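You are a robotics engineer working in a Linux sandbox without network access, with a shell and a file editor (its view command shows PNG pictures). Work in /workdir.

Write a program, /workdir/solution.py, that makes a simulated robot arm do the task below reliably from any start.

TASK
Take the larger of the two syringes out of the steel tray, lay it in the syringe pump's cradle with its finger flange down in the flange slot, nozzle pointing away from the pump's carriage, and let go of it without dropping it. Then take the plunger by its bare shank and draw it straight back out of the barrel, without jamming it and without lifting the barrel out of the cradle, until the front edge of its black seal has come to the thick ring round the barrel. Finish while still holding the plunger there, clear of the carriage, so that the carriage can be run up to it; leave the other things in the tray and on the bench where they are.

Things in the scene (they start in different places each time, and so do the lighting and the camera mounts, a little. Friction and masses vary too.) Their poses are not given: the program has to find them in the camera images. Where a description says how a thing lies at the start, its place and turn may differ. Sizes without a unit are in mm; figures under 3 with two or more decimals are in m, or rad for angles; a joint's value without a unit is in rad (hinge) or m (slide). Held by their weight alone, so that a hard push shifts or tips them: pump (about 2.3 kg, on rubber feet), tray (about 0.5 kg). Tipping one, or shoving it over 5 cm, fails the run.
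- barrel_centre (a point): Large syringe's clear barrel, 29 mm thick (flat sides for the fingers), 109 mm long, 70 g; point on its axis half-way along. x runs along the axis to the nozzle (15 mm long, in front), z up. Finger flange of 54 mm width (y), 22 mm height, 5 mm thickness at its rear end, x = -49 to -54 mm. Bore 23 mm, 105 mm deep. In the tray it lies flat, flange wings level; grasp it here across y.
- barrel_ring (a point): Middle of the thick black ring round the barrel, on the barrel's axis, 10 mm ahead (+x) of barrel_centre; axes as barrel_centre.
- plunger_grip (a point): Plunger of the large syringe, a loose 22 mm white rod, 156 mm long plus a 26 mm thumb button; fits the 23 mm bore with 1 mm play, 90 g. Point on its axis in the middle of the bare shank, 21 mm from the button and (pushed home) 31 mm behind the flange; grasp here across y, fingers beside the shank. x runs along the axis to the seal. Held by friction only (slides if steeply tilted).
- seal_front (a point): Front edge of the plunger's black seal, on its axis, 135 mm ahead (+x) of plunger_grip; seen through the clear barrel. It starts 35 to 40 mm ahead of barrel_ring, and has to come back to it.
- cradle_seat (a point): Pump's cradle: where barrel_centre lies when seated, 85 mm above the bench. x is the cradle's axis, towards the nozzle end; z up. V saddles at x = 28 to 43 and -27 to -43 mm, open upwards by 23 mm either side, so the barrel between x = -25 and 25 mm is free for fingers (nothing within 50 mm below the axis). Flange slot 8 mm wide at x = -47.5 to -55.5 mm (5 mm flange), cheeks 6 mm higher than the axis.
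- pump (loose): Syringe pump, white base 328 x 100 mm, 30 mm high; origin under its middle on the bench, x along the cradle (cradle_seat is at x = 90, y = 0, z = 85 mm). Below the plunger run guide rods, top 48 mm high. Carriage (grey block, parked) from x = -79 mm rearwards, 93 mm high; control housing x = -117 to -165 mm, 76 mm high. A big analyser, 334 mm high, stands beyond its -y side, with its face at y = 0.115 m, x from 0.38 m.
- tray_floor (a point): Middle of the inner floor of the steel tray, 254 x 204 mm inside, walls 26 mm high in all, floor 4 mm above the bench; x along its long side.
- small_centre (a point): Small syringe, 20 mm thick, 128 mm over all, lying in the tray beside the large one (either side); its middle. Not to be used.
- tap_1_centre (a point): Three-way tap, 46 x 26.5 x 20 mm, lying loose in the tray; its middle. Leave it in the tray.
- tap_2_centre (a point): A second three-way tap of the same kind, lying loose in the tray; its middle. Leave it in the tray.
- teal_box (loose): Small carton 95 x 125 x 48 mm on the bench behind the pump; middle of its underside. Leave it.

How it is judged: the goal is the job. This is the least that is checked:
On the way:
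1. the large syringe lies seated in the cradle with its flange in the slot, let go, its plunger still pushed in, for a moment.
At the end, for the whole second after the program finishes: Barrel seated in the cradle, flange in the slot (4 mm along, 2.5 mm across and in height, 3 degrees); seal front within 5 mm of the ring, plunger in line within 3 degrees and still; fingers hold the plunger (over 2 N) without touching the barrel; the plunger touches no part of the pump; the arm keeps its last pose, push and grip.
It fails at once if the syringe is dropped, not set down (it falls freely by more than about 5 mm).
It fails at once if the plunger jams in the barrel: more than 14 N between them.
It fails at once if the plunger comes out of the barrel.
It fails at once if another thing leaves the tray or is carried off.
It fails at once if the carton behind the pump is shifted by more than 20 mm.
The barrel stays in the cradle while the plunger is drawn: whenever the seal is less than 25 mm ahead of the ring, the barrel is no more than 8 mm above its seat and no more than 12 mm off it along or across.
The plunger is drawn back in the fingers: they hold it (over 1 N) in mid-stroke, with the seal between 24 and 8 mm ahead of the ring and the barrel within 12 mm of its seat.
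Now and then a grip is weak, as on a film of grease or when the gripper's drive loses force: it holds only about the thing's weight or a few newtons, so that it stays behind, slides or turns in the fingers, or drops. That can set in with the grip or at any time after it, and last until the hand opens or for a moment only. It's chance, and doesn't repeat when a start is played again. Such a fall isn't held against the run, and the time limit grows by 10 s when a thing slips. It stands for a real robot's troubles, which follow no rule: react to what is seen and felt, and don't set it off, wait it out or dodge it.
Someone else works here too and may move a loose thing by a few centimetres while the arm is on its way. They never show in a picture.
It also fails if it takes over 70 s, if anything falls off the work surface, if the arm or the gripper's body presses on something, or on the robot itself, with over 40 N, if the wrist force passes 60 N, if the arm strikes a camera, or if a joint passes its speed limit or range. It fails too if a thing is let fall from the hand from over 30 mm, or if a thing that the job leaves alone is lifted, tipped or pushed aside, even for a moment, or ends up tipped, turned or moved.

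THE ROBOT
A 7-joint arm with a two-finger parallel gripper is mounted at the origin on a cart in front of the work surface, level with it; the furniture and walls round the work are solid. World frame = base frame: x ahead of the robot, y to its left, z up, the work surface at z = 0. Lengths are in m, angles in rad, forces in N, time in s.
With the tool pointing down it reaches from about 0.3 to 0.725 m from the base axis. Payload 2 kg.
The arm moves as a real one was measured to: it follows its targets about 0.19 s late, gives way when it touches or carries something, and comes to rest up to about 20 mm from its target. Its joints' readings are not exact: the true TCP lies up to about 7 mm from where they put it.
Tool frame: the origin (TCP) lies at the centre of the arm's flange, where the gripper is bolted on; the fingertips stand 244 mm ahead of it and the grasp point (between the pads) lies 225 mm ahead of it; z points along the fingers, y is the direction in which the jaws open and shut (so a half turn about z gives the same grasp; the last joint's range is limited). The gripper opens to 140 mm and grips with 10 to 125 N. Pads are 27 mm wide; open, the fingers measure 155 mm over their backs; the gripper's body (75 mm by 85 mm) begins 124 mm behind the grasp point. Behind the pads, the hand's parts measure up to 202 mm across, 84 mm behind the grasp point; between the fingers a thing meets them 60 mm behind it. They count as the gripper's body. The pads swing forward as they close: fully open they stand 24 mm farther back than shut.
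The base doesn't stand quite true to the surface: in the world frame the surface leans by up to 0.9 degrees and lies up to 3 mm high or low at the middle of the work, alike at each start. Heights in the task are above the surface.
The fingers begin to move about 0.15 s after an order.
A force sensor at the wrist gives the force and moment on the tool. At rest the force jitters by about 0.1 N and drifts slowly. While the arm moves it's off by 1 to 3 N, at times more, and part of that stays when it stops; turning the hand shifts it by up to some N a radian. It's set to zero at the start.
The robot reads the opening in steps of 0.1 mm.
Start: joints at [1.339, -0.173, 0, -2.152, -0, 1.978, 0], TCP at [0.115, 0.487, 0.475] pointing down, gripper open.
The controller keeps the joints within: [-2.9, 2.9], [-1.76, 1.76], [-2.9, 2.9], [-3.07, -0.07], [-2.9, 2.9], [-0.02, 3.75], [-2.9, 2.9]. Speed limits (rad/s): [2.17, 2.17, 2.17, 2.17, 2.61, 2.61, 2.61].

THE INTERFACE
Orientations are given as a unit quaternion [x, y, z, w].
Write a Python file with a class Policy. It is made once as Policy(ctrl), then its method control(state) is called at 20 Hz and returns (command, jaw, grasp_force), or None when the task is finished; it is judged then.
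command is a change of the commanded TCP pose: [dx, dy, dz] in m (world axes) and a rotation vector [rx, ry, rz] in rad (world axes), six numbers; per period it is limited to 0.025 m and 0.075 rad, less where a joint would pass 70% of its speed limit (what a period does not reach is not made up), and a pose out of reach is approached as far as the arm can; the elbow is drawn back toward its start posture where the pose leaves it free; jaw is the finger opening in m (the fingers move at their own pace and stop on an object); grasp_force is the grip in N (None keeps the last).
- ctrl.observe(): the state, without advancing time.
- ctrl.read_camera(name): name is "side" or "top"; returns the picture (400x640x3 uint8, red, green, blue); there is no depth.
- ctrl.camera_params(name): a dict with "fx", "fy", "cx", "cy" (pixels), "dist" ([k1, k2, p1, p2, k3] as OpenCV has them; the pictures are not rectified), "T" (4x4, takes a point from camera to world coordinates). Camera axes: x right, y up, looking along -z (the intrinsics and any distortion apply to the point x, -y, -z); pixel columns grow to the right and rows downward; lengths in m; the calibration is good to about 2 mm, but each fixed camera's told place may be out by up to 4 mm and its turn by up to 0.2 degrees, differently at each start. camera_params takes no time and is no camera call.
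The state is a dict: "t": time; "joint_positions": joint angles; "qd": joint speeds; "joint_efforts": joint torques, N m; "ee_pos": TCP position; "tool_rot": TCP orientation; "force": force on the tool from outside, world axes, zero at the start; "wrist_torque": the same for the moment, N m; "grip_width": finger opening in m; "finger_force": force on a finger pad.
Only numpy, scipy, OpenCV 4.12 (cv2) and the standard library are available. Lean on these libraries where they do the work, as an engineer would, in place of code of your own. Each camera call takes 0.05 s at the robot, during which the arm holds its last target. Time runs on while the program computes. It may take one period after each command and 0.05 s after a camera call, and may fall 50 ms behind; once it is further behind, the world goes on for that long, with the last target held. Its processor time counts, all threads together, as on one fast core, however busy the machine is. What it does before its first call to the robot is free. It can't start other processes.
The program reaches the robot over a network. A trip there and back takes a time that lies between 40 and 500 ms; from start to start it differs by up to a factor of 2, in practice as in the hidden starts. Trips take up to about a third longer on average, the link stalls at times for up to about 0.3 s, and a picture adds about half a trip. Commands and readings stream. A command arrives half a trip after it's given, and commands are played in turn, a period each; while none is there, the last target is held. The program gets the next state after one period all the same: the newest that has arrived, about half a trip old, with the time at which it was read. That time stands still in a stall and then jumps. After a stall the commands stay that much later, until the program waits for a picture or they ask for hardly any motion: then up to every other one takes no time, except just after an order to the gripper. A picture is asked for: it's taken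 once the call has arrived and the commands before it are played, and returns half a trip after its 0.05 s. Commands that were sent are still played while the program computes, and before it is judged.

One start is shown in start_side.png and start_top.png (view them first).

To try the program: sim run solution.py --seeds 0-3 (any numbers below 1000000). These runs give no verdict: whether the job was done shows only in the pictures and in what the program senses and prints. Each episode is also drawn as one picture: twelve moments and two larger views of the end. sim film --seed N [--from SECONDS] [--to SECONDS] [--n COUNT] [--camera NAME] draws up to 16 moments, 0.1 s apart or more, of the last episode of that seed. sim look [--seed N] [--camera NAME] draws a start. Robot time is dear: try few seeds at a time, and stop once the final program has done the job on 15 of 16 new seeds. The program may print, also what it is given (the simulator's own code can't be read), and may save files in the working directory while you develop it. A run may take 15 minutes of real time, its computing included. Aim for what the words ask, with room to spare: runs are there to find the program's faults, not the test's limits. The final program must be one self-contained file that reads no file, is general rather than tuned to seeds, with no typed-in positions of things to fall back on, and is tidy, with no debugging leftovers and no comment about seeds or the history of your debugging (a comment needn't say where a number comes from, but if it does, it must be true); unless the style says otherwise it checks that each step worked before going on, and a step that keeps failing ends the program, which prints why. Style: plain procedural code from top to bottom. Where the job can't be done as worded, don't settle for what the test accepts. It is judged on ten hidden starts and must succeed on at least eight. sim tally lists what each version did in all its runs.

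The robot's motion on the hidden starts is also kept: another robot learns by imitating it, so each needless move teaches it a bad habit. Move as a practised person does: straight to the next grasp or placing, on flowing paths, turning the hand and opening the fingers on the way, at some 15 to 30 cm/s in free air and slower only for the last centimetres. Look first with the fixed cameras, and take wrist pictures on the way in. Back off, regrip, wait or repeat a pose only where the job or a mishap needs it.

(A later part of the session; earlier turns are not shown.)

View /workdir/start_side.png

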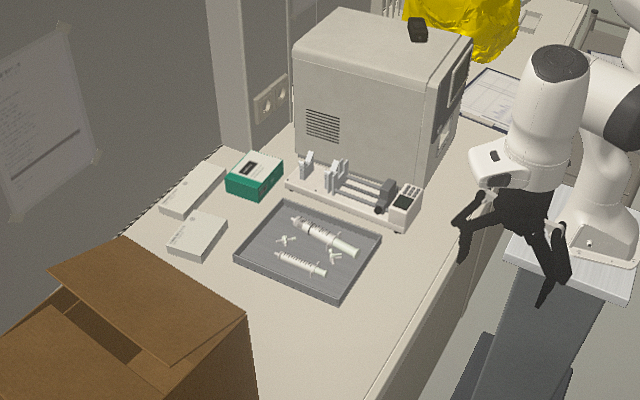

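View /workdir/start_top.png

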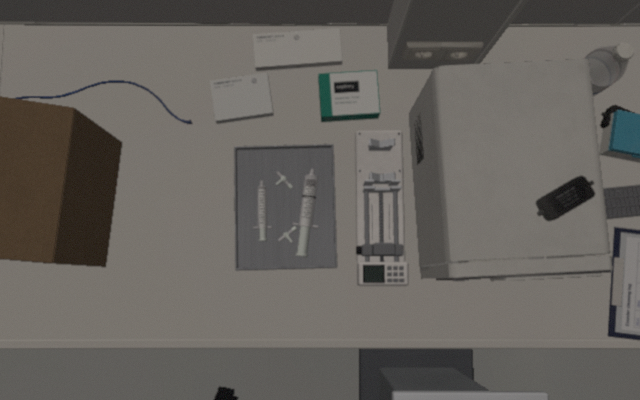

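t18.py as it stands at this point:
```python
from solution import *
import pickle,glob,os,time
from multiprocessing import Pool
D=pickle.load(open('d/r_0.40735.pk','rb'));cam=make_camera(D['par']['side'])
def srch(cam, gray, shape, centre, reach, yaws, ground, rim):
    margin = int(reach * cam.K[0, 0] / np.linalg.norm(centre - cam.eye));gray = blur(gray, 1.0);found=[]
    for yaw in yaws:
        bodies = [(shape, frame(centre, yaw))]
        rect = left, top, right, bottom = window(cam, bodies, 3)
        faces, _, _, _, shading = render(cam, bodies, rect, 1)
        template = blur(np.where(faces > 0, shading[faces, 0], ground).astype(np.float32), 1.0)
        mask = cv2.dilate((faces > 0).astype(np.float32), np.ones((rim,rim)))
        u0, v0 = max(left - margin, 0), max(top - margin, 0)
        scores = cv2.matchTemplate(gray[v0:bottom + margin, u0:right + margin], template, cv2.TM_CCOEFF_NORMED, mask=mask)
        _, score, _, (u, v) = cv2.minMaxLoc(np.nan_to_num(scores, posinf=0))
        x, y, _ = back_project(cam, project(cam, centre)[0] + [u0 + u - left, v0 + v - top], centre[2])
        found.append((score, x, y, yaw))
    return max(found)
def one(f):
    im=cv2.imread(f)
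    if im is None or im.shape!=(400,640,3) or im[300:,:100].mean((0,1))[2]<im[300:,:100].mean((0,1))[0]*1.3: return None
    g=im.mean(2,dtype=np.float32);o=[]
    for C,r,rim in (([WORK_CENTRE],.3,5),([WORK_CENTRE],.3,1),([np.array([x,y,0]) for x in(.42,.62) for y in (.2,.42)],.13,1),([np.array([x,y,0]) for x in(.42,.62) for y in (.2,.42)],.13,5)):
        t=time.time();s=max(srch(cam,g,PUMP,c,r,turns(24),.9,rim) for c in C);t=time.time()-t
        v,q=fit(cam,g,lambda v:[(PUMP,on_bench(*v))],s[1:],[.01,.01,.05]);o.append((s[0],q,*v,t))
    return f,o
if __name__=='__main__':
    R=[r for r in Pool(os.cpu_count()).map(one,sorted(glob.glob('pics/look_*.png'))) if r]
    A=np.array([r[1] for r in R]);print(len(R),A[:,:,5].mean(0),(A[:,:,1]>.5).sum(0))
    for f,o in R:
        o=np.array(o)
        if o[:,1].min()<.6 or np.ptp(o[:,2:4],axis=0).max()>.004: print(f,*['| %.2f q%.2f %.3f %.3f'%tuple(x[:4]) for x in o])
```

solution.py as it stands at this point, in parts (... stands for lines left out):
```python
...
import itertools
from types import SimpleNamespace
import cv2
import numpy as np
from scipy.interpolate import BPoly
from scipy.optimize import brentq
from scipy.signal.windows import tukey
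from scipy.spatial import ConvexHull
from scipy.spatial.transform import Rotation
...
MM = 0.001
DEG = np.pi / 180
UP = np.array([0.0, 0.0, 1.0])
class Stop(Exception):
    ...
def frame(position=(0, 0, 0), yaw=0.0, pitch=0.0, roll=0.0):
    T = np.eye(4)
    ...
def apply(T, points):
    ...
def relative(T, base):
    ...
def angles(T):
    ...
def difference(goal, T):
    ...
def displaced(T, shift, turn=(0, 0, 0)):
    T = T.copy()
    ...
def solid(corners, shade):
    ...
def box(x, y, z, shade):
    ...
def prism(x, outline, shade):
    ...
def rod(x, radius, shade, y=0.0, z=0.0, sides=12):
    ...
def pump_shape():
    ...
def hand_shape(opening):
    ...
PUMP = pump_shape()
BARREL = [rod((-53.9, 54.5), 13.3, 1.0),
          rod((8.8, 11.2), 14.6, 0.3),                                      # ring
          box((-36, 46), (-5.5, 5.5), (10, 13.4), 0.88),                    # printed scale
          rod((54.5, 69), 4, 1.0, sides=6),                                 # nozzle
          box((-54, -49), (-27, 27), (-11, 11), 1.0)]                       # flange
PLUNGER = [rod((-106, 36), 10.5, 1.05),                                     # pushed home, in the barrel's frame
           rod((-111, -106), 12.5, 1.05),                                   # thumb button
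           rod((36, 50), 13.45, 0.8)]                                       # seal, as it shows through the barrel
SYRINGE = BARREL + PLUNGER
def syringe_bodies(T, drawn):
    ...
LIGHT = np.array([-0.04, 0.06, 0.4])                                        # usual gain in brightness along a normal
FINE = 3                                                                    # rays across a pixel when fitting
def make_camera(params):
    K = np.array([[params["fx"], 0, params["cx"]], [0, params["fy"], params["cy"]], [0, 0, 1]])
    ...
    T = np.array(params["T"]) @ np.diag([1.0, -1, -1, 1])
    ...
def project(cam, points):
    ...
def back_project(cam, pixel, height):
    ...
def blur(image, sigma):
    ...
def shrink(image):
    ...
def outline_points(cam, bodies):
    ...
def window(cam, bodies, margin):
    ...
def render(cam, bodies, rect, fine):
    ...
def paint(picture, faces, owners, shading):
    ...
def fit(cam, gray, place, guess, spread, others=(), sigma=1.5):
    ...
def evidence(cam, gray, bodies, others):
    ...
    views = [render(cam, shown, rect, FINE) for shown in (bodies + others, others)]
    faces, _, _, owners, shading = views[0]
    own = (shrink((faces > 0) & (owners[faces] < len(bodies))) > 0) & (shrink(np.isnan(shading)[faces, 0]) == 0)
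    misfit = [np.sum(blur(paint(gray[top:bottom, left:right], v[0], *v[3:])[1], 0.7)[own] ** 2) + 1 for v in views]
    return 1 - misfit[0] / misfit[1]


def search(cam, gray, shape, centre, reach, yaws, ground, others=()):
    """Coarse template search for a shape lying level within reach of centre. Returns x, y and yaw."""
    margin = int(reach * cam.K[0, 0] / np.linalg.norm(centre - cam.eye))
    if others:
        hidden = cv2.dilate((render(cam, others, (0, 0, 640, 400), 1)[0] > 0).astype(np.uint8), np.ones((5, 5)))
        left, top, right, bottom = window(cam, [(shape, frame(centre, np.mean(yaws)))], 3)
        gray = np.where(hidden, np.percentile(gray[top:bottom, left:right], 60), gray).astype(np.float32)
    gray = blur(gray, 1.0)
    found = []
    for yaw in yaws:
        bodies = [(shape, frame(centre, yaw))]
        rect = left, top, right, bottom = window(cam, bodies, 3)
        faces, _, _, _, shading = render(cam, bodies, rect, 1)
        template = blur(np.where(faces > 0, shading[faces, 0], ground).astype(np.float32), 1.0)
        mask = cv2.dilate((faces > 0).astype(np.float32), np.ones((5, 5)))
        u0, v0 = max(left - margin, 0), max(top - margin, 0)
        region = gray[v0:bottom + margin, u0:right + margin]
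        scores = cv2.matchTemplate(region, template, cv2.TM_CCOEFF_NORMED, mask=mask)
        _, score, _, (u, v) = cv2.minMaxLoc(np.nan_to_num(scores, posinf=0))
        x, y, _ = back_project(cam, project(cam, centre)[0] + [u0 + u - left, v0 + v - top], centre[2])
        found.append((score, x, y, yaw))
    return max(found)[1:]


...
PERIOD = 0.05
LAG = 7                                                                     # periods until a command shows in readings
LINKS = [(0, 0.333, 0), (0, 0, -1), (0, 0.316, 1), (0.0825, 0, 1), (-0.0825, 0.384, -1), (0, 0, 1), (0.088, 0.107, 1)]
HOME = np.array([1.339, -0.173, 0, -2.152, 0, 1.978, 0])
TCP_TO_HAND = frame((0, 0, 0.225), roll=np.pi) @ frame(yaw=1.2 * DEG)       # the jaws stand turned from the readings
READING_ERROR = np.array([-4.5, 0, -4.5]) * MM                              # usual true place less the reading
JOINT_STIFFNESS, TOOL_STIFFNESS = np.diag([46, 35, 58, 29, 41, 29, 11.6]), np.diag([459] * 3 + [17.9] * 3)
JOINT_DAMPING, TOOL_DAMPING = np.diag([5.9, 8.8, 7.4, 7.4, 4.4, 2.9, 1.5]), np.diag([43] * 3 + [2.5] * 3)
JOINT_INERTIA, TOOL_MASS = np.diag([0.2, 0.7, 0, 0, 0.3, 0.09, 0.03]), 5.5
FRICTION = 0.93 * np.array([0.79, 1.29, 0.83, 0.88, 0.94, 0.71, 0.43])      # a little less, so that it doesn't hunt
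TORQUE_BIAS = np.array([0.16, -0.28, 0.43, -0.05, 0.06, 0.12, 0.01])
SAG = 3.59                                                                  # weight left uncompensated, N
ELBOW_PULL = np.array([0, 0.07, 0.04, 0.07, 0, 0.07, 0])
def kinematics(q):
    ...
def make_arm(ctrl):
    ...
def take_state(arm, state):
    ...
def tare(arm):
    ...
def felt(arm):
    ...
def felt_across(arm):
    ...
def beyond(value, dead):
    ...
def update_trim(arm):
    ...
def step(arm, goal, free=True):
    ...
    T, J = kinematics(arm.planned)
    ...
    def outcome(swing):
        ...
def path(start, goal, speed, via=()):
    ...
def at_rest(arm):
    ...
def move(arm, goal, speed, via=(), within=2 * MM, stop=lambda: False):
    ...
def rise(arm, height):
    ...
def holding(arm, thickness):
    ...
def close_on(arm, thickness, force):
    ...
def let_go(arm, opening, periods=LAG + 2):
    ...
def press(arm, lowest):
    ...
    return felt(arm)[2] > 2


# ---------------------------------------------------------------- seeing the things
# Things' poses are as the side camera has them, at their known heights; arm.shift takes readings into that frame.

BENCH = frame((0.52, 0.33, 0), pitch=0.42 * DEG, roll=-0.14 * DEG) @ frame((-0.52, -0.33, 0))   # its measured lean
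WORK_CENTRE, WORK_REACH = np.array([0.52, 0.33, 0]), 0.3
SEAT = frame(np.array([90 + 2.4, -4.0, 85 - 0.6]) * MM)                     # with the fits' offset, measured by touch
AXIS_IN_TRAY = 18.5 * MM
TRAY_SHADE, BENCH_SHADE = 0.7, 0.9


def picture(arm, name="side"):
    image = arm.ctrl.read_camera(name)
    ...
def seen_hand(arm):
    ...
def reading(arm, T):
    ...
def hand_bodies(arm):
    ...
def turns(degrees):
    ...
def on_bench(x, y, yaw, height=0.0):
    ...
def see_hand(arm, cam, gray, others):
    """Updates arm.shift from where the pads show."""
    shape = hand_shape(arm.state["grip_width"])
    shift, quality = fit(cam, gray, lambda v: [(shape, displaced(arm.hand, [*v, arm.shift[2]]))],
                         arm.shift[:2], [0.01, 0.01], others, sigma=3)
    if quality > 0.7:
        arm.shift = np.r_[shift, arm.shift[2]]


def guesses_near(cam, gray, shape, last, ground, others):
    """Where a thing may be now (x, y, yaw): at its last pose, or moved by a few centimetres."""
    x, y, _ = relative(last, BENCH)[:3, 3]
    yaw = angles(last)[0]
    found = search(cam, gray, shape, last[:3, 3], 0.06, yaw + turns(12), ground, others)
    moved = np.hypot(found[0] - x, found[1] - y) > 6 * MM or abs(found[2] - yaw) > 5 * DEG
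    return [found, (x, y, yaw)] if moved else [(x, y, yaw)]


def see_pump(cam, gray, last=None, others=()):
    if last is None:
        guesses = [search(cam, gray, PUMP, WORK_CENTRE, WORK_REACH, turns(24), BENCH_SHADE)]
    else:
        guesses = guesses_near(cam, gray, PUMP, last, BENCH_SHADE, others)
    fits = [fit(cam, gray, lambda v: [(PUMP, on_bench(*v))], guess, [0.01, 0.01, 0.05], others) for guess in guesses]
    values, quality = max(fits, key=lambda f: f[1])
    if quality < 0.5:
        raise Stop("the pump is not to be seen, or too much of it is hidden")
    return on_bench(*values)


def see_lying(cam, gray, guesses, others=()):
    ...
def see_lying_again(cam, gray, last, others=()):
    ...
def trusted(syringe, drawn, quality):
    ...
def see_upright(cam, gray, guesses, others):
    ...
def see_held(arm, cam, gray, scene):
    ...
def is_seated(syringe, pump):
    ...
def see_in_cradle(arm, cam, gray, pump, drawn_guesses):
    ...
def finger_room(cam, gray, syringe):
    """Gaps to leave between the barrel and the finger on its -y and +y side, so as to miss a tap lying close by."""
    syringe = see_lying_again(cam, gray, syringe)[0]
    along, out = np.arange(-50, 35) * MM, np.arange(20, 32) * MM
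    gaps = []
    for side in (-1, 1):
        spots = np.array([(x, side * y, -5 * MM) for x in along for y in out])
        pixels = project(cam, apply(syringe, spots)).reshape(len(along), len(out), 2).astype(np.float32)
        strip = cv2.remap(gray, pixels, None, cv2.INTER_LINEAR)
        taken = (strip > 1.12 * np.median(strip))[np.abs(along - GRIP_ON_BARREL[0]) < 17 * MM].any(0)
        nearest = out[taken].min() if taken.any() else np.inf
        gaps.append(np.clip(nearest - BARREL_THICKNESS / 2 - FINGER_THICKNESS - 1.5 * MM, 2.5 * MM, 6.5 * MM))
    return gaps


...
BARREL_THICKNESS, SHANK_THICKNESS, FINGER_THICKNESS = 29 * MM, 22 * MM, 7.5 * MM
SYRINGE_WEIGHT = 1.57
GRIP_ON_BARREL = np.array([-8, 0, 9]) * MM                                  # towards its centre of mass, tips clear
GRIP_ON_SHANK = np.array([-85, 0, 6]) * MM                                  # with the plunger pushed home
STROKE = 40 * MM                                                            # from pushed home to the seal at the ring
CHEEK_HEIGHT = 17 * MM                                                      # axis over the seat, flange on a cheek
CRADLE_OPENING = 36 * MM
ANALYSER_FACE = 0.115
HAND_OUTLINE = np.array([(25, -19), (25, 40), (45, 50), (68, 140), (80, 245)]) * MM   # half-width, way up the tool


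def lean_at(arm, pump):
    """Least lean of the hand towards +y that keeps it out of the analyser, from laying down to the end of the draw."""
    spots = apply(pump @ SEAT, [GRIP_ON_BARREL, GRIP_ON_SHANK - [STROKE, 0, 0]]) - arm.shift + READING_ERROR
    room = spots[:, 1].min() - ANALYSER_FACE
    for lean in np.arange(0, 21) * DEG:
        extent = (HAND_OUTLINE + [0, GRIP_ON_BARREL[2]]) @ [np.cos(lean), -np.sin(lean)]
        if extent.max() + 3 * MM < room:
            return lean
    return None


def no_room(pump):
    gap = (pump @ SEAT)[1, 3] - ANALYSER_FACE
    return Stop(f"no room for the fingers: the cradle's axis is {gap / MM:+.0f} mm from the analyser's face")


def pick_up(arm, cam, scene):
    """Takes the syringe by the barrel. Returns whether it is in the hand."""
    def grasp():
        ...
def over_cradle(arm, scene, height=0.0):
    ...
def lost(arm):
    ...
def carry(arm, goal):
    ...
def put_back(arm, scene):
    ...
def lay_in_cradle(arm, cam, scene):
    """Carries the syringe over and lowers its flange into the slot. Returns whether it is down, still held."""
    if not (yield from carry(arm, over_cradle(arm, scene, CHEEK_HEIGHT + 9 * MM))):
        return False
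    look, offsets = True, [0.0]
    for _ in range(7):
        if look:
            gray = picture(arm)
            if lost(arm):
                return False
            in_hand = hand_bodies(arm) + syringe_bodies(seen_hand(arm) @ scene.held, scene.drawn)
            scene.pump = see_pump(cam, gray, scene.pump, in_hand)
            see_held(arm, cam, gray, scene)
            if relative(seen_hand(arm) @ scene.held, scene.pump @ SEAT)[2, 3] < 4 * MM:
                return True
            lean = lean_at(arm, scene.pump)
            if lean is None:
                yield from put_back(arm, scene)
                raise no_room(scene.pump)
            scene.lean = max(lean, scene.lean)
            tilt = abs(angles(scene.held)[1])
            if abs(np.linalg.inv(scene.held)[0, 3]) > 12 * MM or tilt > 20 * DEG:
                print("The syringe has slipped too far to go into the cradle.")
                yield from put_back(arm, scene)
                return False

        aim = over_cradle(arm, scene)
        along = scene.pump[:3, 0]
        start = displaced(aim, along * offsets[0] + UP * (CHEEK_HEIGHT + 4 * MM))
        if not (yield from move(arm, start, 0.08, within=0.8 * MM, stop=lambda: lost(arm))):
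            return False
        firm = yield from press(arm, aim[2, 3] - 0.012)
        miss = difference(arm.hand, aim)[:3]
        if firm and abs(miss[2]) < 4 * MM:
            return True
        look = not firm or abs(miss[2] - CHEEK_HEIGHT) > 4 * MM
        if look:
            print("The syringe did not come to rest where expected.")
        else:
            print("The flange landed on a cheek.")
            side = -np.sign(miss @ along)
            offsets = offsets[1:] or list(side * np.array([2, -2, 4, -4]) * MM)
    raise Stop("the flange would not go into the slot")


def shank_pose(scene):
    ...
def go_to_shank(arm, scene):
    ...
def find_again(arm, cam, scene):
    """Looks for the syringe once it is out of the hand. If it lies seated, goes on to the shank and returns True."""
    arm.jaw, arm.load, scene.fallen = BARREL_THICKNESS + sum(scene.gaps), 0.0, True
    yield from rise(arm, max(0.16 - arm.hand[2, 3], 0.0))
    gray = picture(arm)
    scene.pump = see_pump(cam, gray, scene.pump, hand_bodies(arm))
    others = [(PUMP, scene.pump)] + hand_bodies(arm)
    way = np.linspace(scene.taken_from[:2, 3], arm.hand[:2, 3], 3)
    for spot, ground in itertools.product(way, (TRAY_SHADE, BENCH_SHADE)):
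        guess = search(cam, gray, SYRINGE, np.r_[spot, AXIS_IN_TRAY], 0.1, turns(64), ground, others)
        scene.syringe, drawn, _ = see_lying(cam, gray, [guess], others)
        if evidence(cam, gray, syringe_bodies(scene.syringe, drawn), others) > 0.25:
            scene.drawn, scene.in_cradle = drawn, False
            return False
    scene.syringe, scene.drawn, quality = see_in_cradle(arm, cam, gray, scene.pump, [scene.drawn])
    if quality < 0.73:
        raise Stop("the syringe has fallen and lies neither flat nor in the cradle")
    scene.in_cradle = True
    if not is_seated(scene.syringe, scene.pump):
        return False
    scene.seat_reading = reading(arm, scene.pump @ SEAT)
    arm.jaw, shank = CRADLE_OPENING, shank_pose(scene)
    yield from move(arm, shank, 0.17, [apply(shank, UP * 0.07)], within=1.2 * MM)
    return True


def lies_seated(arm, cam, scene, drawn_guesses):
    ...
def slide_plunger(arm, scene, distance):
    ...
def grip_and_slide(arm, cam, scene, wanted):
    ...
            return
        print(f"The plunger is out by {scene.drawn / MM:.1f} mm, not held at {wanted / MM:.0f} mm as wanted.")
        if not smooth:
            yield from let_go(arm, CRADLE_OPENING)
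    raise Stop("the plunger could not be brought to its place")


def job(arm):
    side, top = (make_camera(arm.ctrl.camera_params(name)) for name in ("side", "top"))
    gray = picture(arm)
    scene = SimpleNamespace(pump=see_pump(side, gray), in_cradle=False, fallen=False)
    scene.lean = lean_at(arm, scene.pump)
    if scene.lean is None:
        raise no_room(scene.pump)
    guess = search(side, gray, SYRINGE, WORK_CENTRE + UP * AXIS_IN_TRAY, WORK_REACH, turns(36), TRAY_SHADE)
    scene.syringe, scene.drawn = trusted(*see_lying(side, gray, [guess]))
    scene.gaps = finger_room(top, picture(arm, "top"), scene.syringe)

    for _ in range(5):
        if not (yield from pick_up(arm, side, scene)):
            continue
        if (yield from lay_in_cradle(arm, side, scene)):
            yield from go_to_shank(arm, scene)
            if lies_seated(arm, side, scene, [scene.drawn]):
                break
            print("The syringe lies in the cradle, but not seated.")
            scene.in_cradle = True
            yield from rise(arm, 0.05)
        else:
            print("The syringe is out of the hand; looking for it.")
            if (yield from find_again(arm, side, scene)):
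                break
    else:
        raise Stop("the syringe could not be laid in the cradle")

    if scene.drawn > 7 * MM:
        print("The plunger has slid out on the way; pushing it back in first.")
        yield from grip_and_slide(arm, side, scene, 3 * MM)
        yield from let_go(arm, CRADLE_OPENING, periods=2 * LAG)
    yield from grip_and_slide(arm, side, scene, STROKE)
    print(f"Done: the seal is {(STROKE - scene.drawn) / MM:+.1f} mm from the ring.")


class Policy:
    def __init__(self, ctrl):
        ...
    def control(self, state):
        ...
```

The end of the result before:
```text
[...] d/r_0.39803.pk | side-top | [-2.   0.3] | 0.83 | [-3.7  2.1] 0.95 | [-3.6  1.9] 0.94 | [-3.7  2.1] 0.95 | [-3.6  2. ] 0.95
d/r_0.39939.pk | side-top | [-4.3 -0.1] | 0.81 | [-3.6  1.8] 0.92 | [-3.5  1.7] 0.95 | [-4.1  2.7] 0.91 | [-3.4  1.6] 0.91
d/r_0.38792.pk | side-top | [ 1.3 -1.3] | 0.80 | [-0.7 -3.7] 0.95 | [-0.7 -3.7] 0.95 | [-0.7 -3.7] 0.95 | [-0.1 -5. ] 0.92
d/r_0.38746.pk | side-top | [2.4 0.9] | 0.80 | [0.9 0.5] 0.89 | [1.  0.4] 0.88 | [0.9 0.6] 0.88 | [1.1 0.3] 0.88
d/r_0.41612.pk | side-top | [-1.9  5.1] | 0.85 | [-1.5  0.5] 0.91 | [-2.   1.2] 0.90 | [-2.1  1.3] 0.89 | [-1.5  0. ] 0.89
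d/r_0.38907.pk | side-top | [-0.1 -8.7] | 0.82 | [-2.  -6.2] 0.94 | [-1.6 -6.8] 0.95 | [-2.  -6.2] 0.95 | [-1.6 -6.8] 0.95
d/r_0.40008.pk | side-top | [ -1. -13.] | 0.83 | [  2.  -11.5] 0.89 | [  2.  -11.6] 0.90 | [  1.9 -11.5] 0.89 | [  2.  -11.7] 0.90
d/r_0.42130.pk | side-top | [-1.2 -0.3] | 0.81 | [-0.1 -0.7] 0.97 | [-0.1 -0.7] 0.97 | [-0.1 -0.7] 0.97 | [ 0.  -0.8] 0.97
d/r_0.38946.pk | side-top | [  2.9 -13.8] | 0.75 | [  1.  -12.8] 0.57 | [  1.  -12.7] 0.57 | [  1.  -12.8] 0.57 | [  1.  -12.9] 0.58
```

```bash
cd /workdir && cat > t20.py <<'E'
from solution import *
import pickle
I=[]
for f in ['d/s304.pk','d/r_0.40008.pk']:
    D=pickle.load(open(f,'rb'));cam=make_camera(D['par']['side']);P=[p for p in D['pics'] if p['name']=='side'];G=lambda p:p['im'].mean(2,dtype=np.float32)
    s0,d,_=see_lying(cam,G(P[0]),[search(cam,G(P[0]),SYRINGE,WORK_CENTRE+UP*AXIS_IN_TRAY,WORK_REACH,turns(36),TRAY_SHADE)]);pump=see_pump(cam,G(P[0]))
    a=make_arm(None);take_state(a,P[1]['st']);shape=hand_shape(a.state['grip_width']);print(a.state['grip_width'],a.state['qd'],a.hand[:3,3],D['log'][P[1]['i']]['hand'][:3,3])
    for o in syringe_bodies(s0,d),syringe_bodies(s0,d)+[(PUMP,pump)]:
        pl=lambda v:[(shape,displaced(a.hand,[*v,a.shift[2]]))]
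        v,q=fit(cam,G(P[1]),pl,a.shift[:2],[.01,.01],o,sigma=3);print(v,q,evidence(cam,G(P[1]),pl(v),o))
        r=l,t,rr,b=window(cam,pl(v),5);fa,_,_,ow,sh=render(cam,pl(v)+o,r,3);pic=G(P[1])[t:b,l:rr];pa,re=paint(pic,fa,ow,sh);veil=shrink(np.isnan(sh)[fa,0])
        I.append(cv2.resize(np.hstack([pic,shrink(pa),(128+re)*(veil<.03)]),(1000,400),interpolation=cv2.INTER_NEAREST))
cv2.imwrite('pics/T.png',np.vstack([np.hstack(I[:2]),np.hstack(I[2:])]))
E
python3 t20.py; for s in $(seq 400 447); do echo $s $(sim look --seed $s --camera side | cut -d' ' -f2); done > looks3.txt; tail -2 looks3.txt
```

View /workdir/pics/T.png

```text
0.041968 [-0.04511814 -0.00272537  0.04179541 -0.00157429 -0.00212681 -0.00033888
 -0.0024454 ] [0.42629425 0.33683873 0.07268903] [0.42629425 0.33683873 0.07268903]
[-0.00350537 -0.01277829] 0.5732925 0.388429
[-0.00352966 -0.01269465] 0.5818037 0.44008958
0.041968 [-0.05379662 -0.00165875  0.04399649  0.00157815 -0.00111795  0.00126857
 -0.00079743] [0.45050622 0.32480253 0.07241504] [0.45050622 0.32480253 0.07241504]
[-0.00254827 -0.01149749] 0.890856 0.8095326
[-0.0025987  -0.01148616] 0.90414613 0.8508812
446 /workdir/pics/look_162.png
447 /workdir/pics/look_163.png
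[ WARN:0@3.034] global loadsave.cpp:1063 imwrite_ Unsupported depth image for selected encoder is fallbacked to CV_8U.
```

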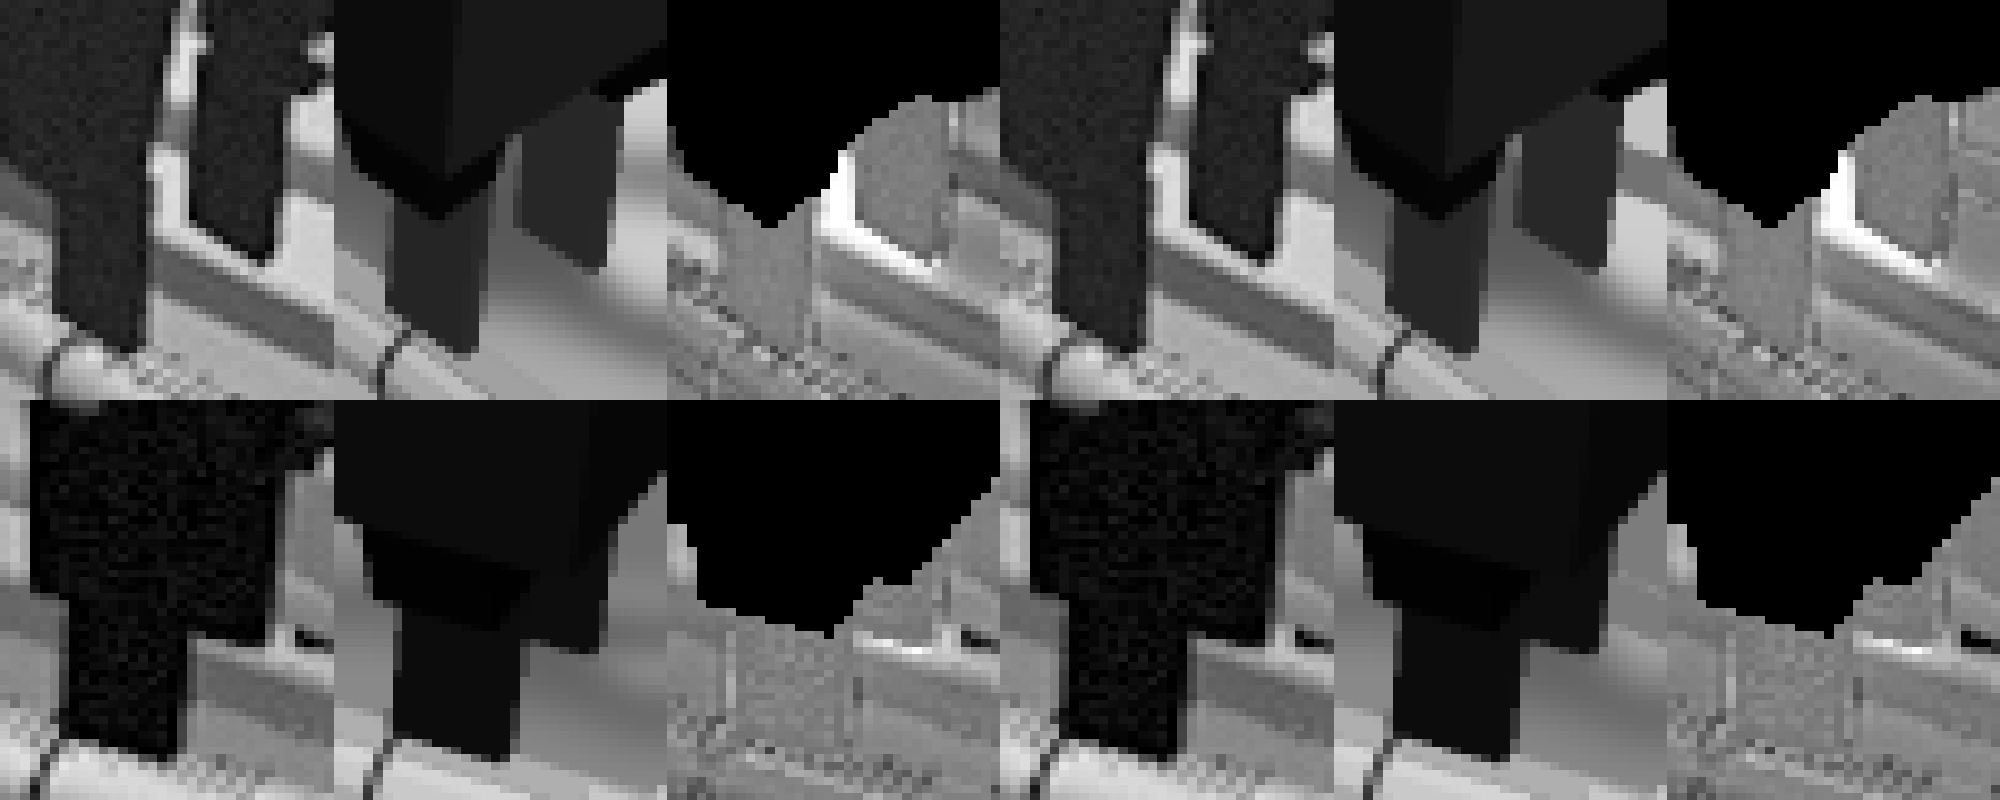

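```bash
cd /workdir && python3 - <<'E'
s=open('solution.py').read()
def rep(a,b):
    global s
    assert s.count(a)==1,a
    s=s.replace(a,b)
def cut(a,b,new):
    global s
    i=s.index(a);j=s.index(b,i);s=s[:i]+new+s[j:]
rep('''def search(cam, gray, shape, centre, reach, yaws, ground, others=()):
    """Coarse template search for a shape lying level within reach of centre. Returns x, y and yaw."""
    margin = int(reach * cam.K[0, 0] / np.linalg.norm(centre - cam.eye))
''','''def search(cam, gray, shape, centres, reach, yaws, ground, others=()):
    """Coarse template search for a shape lying level within reach of one of the centres. Returns x, y and yaw."""
''')
rep("[(shape, frame(centre, np.mean(yaws)))], 3)","[(shape, frame(centres[0], np.mean(yaws)))], 3)")
rep('''    for yaw in yaws:
        bodies = [(shape, frame(centre, yaw))]
''','''    for centre, yaw in itertools.product(centres, yaws):
        margin = int(reach * cam.K[0, 0] / np.linalg.norm(centre - cam.eye))
        bodies = [(shape, frame(centre, yaw))]
''')
rep("WORK_CENTRE, WORK_REACH = np.array([0.52, 0.33, 0]), 0.3\n","WORK_TILES, TILE_REACH = np.array([(x, y, 0) for x in (0.42, 0.62) for y in (0.2, 0.42)]), 0.15\n")
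rep("shape, last[:3, 3], 0.06","shape, [last[:3, 3]], 0.06")
rep("PUMP, WORK_CENTRE, WORK_REACH,","PUMP, WORK_TILES, TILE_REACH,")
rep("SYRINGE, np.r_[spot, AXIS_IN_TRAY], 0.1","SYRINGE, [np.r_[spot, AXIS_IN_TRAY]], 0.1")
rep("    if quality > 0.7:\n        arm.shift","    if quality > 0.7 or (quality > 0.4 and np.linalg.norm(shift - arm.shift[:2]) < 10 * MM):\n        arm.shift")
rep("    syringe = see_lying_again(cam, gray, syringe)[0]\n","")
cut("def job(arm):","    for _ in range(5):\n        if not (yield from pick_up",'''def survey(arm, side, top):
    """Finds the pump and the syringe, before the arm gets in the way of the top camera."""
    gray = picture(arm)
    scene = SimpleNamespace(pump=see_pump(side, gray), in_cradle=False, fallen=False)
    guess = search(side, gray, SYRINGE, WORK_TILES + UP * AXIS_IN_TRAY, TILE_REACH, turns(36), TRAY_SHADE)
    scene.syringe, scene.drawn = trusted(*see_lying(side, gray, [guess]))

    gray = picture(arm, "top")
    from_top, _, quality = see_lying_again(top, gray, scene.syringe)
    scene.gaps = finger_room(top, gray, from_top)
    if quality > 0.6:                                                       # from above, places come out truer
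        arm.shift = READING_ERROR + difference(scene.syringe, from_top)[:3]
    scene.lean = lean_at(arm, scene.pump)
    if scene.lean is None:
        raise no_room(arm, scene.pump)
    return scene


def job(arm):
    side, top = (make_camera(arm.ctrl.camera_params(name)) for name in ("side", "top"))
    scene = survey(arm, side, top)
''')
rep("raise no_room(scene.pump)","raise no_room(arm, scene.pump)")
cut("def lean_at","    for lean in",'''def from_analyser(arm, pump, spots):
    """Least distance of spots, given in the seat's frame, from the analyser's face."""
    return (apply(pump @ SEAT, spots) - arm.shift + READING_ERROR)[:, 1].min() - ANALYSER_FACE


def lean_at(arm, pump):
    """Least lean of the hand towards +y that keeps it out of the analyser, from laying down to the end of the draw."""
    room = from_analyser(arm, pump, [GRIP_ON_BARREL, GRIP_ON_SHANK - [STROKE, 0, 0]])
''')
rep('''def no_room(pump):
    gap = (pump @ SEAT)[1, 3] - ANALYSER_FACE
''','''def no_room(arm, pump):
    gap = from_analyser(arm, pump, [(0, 0, 0), GRIP_ON_SHANK - [STROKE, 0, 0]])
''')
rep('"the pump is not to be seen, or too much of it is hidden"','"the pump is not to be seen, or too much of it is hidden"')
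open('solution.py','w').write(s)
E
cat > t21.py <<'E'
from solution import *
import pickle,glob,os,time
from multiprocessing import Pool
D=pickle.load(open('d/r_0.40735.pk','rb'));cam=make_camera(D['par']['side'])
def one(l):
    n,f=l.split();im=cv2.imread(f);g=im.mean(2,dtype=np.float32);t=time.time()
    s=search(cam,g,PUMP,WORK_TILES,TILE_REACH,turns(24),BENCH_SHADE);v,q=fit(cam,g,lambda v:[(PUMP,on_bench(*v))],s,[.01,.01,.05])
    s=search(cam,g,SYRINGE,WORK_TILES+UP*AXIS_IN_TRAY,TILE_REACH,turns(36),TRAY_SHADE);T,d,q2=see_lying(cam,g,[s]);t=time.time()-t
    for b,c in([(PUMP,on_bench(*v))],(0,0,255)),(syringe_bodies(T,d),(255,0,0)):
        cv2.polylines(im,[cv2.convexHull(outline_points(cam,b).astype(np.int32))],True,c)
    im=im[110:310,220:470].copy();cv2.putText(im,n,(3,15),0,.5,(0,255,255),2)
    return '%s pump %.2f %.3f %.3f %4.0f syr %.2f %.3f %.3f %4.0f d%.1f %.1fs'%(n,q,*v[:2],v[2]/DEG,q2,*T[:2,3],angles(T)[0]/DEG,d*1e3,t),im
if __name__=='__main__':
    R=Pool(os.cpu_count()).map(one,open('looks3.txt').readlines())
    for r in R:print(r[0])
    cv2.imwrite('pics/T.png',np.vstack([np.hstack([r[1] for r in R[k:k+8]]) for k in range(0,48,8)]))
E
python3 t21.py
```

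View /workdir/pics/T.png

```text
400 pump 0.68 0.421 0.201    5 syr 0.82 0.410 0.376   -3 d-0.2 2.4s
401 pump 0.92 0.508 0.190    3 syr 0.85 0.528 0.368   15 d2.9 2.1s
402 pump 0.88 0.490 0.202   -4 syr 0.85 0.448 0.468   10 d6.0 2.6s
403 pump 0.88 0.430 0.225    0 syr 0.88 0.463 0.482   -1 d2.5 2.3s
404 pump 0.88 0.407 0.189   -2 syr 0.84 0.477 0.470    8 d4.9 2.4s
405 pump 0.71 0.574 0.162   -6 syr 0.87 0.518 0.399  -11 d0.9 2.6s
406 pump 0.80 0.438 0.201   -4 syr 0.84 0.503 0.397   -0 d2.5 2.2s
407 pump 0.90 0.465 0.218   -1 syr 0.87 0.462 0.480   16 d3.9 2.3s
408 pump 0.73 0.614 0.170   -7 syr 0.85 0.510 0.431    6 d0.1 2.3s
409 pump 0.83 0.500 0.180    3 syr 0.85 0.452 0.443    8 d3.0 2.3s
410 pump 0.88 0.462 0.250   -3 syr 0.87 0.456 0.438    4 d3.2 2.3s
411 pump 0.83 0.442 0.277    4 syr 0.88 0.508 0.436   15 d4.9 2.3s
412 pump 0.89 0.472 0.221  -10 syr 0.88 0.493 0.497   -7 d2.6 2.6s
413 pump 0.91 0.438 0.211   -9 syr 0.83 0.522 0.466   -2 d4.4 2.7s
414 pump 0.85 0.454 0.250   -4 syr 0.79 0.499 0.389  -11 d2.4 2.7s
415 pump 0.90 0.460 0.208   -1 syr 0.86 0.520 0.410    8 d1.8 2.3s
416 pump 0.87 0.469 0.189    1 syr 0.87 0.463 0.462    7 d2.6 2.4s
417 pump 0.87 0.412 0.246   -4 syr 0.85 0.451 0.511    8 d0.9 2.6s
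418 pump 0.67 0.404 0.216   -3 syr 0.87 0.420 0.400   16 d2.0 2.5s
419 pump 0.87 0.478 0.224   -8 syr 0.85 0.454 0.389  -10 d4.1 2.3s
420 pump 0.89 0.460 0.197   -1 syr 0.78 0.496 0.341   12 d3.2 2.5s
421 pump 0.75 0.438 0.175   -0 syr 0.88 0.453 0.446   11 d1.2 2.4s
422 pump 0.72 0.389 0.219   -4 syr 0.86 0.416 0.375   16 d1.5 2.5s
423 pump 0.90 0.463 0.229   -3 syr 0.82 0.504 0.406    8 d1.5 2.5s
424 pump 0.87 0.479 0.184    1 syr 0.84 0.494 0.445    1 d-1.0 2.7s
425 pump 0.82 0.510 0.186    2 syr 0.86 0.515 0.429    0 d2.0 2.8s
426 pump 0.91 0.441 0.253   -2 syr 0.88 0.484 0.414   13 d1.8 2.7s
427 pump 0.88 0.452 0.226   -0 syr 0.66 0.518 0.412   -2 d5.0 2.6s
428 pump 0.90 0.497 0.208   -4 syr 0.85 0.473 0.458  -14 d5.0 2.6s
429 pump 0.84 0.454 0.226    2 syr 0.83 0.473 0.472  -19 d2.7 2.4s
430 pump 0.71 0.612 0.167    5 syr 0.87 0.421 0.292    9 d0.9 2.6s
431 pump 0.88 0.423 0.210   -1 syr 0.83 0.457 0.484  -12 d1.7 2.6s
432 pump 0.52 0.585 0.102    1 syr 0.87 0.418 0.395   -2 d2.2 2.5s
433 pump 0.83 0.512 0.247    3 syr 0.84 0.464 0.488    5 d1.9 2.8s
434 pump 0.81 0.485 0.203   -3 syr 0.84 0.464 0.456    5 d4.6 2.7s
435 pump 0.86 0.483 0.227   -0 syr 0.85 0.511 0.488    4 d2.5 2.4s
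436 pump 0.86 0.431 0.257   -3 syr 0.87 0.448 0.513    0 d4.6 2.5s
437 pump 0.89 0.408 0.192    5 syr 0.85 0.462 0.482   -9 d1.3 2.0s
438 pump 0.90 0.457 0.228    1 syr 0.89 0.463 0.410   -1 d1.8 2.5s
439 pump 0.89 0.473 0.233   -0 syr 0.85 0.476 0.476    5 d3.6 2.6s
440 pump 0.79 0.420 0.251    1 syr 0.73 0.406 0.391   -6 d3.9 2.5s
441 pump 0.92 0.415 0.215    3 syr 0.62 0.445 0.251    6 d-2.9 2.6s
442 pump 0.74 0.475 0.202   -4 syr 0.84 0.461 0.462   20 d3.9 3.1s
443 pump 0.84 0.432 0.193    5 syr 0.85 0.449 0.470    6 d5.4 2.5s
444 pump 0.85 0.484 0.186   -5 syr 0.89 0.516 0.477   -3 d4.6 2.3s
445 pump 0.56 0.598 0.096    2 syr 0.57 0.480 0.313    4 d6.1 2.6s
446 pump 0.90 0.485 0.210   -9 syr 0.88 0.503 0.357   -2 d5.3 2.1s
447 pump 0.86 0.494 0.196   -0 syr 0.81 0.496 0.478   13 d4.7 2.6s
```

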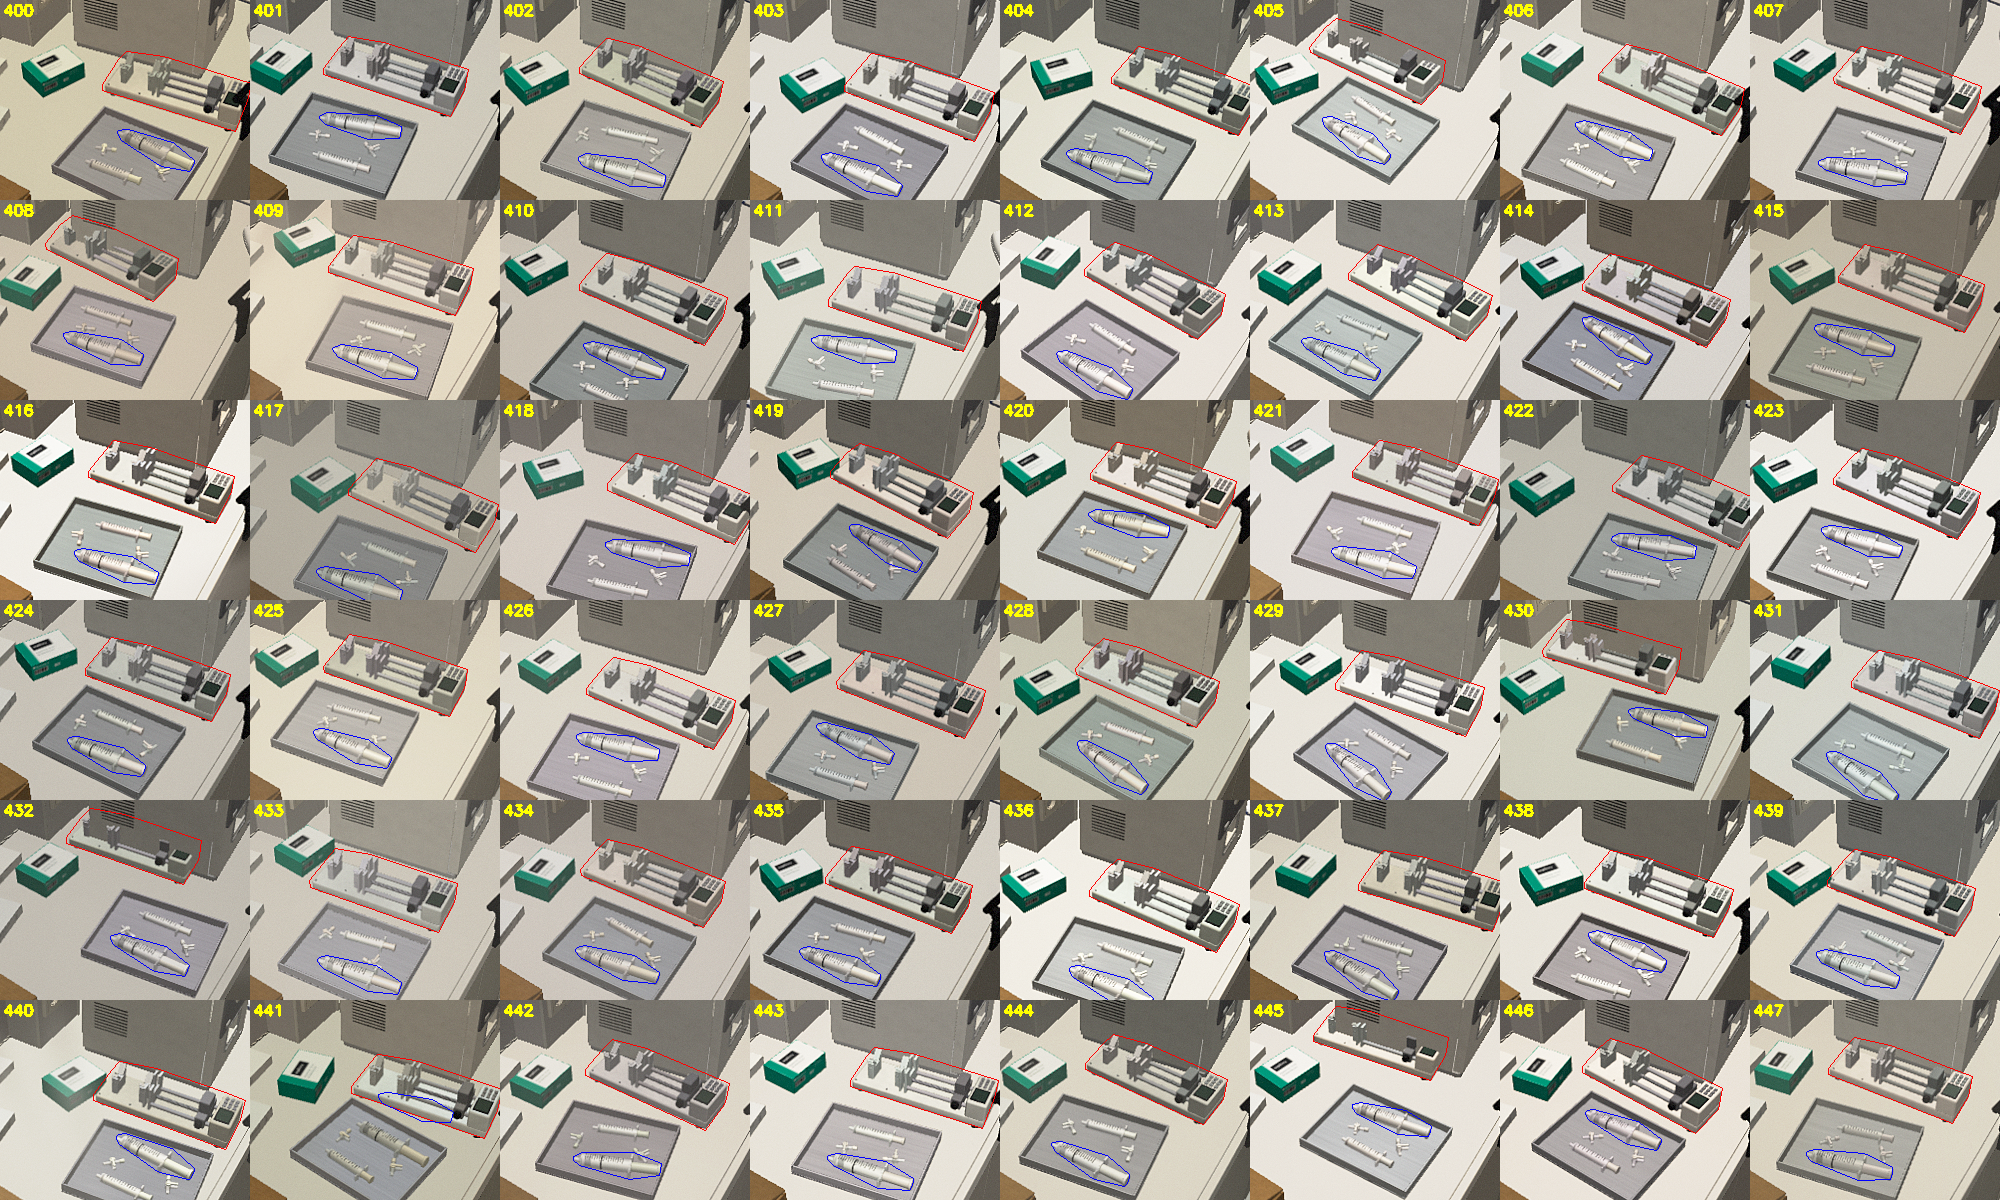

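```bash
cd /workdir && for s in $(seq 400 447); do echo $s $(sim look --seed $s --camera top | cut -d' ' -f2); done > looks4.txt
cat > t22.py <<'E'
from solution import *
import pickle,glob,os,time
from multiprocessing import Pool
D=pickle.load(open('d/r_0.40735.pk','rb'));cam=make_camera(D['par']['top']);side=make_camera(D['par']['side'])
def one(l):
    n,f=l.split();im=cv2.imread(f);g=im.mean(2,dtype=np.float32);t=time.time()
    s=search(cam,g,SYRINGE,[np.array([.5,.4,AXIS_IN_TRAY])],.25,turns(36),TRAY_SHADE);t=time.time()-t;T,d,q2=see_lying(cam,g,[s]);e=evidence(cam,g,syringe_bodies(T,d),[])
    return n,q2,e,*T[:2,3],angles(T)[0]/DEG,d*1e3,t
if __name__=='__main__':
    R=Pool(os.cpu_count()).map(one,open('looks4.txt').readlines()+[l for l in open('looks2.txt').readlines()])
    print(len(R))
    for r in sorted(R,key=lambda r:r[1])[:12]+sorted(R,key=lambda r:r[2])[:6]:print('%s q%.2f e%.2f %.3f %.3f %4.0f d%.1f %.2fs'%r)
    L=dict(l.split() for l in open('looks3.txt'));I=[]
    for n,g0 in(('427',(.518,.412,-.03)),('440',(.406,.391,-.1)),('445',(.48,.313,.07)),('441',None)):
        g=cv2.imread(L[n]).mean(2,dtype=np.float32)
        if g0 is None: g0=search(side,g,SYRINGE,WORK_TILES+UP*AXIS_IN_TRAY,TILE_REACH,turns(36),TRAY_SHADE,[(PUMP,see_pump(side,g))])
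        T,d,q=see_lying(side,g,[g0]);b=syringe_bodies(T,d);print(n,g0,q,evidence(side,g,b,[]))
        r=l,t,rr,bb=window(side,b,5);fa,_,_,ow,sh=render(side,b,r,3);pic=g[t:bb,l:rr];pa,re=paint(pic,fa,ow,sh)
        I.append(cv2.resize(np.hstack([pic,shrink(pa),128+re]),(1800,300),interpolation=cv2.INTER_NEAREST))
    cv2.imwrite('pics/T.png',np.vstack(I).clip(0,255).astype(np.uint8))
E
python3 t22.py
```

View /workdir/pics/T.png

```text
128
168 q0.56 e-0.74 0.452 0.466    5 d0.4 0.50s
445 q0.62 e-0.22 0.480 0.298    4 d2.8 0.44s
441 q0.63 e-0.46 0.447 0.344   -8 d2.1 0.48s
146 q0.63 e-0.45 0.390 0.336    3 d1.6 0.49s
153 q0.64 e-0.03 0.465 0.331    6 d5.1 0.52s
447 q0.64 e-0.61 0.471 0.468   12 d3.0 0.44s
177 q0.65 e-0.64 0.425 0.373    7 d2.1 0.53s
133 q0.65 e-0.40 0.463 0.280   12 d3.8 0.50s
117 q0.69 e-0.03 0.496 0.343   11 d2.3 0.44s
404 q0.69 e0.05 0.501 0.444    9 d4.2 0.59s
173 q0.70 e0.08 0.460 0.475    5 d4.4 0.37s
179 q0.70 e0.02 0.545 0.333   12 d1.6 0.44s
168 q0.56 e-0.74 0.452 0.466    5 d0.4 0.50s
177 q0.65 e-0.64 0.425 0.373    7 d2.1 0.53s
447 q0.64 e-0.61 0.471 0.468   12 d3.0 0.44s
441 q0.63 e-0.46 0.447 0.344   -8 d2.1 0.48s
146 q0.63 e-0.45 0.390 0.336    3 d1.6 0.49s
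133 q0.65 e-0.40 0.463 0.280   12 d3.8 0.50s
427 (0.518, 0.412, -0.03) 0.6331525 0.3791387
440 (0.406, 0.391, -0.1) 0.70096385 0.35683143
445 (0.48, 0.313, 0.07) 0.656263 0.3257962
441 (np.float64(0.44789878298079966), np.float64(0.366838695672949), np.float64(-0.20943951023931956)) 0.8413961 0.6065998
```

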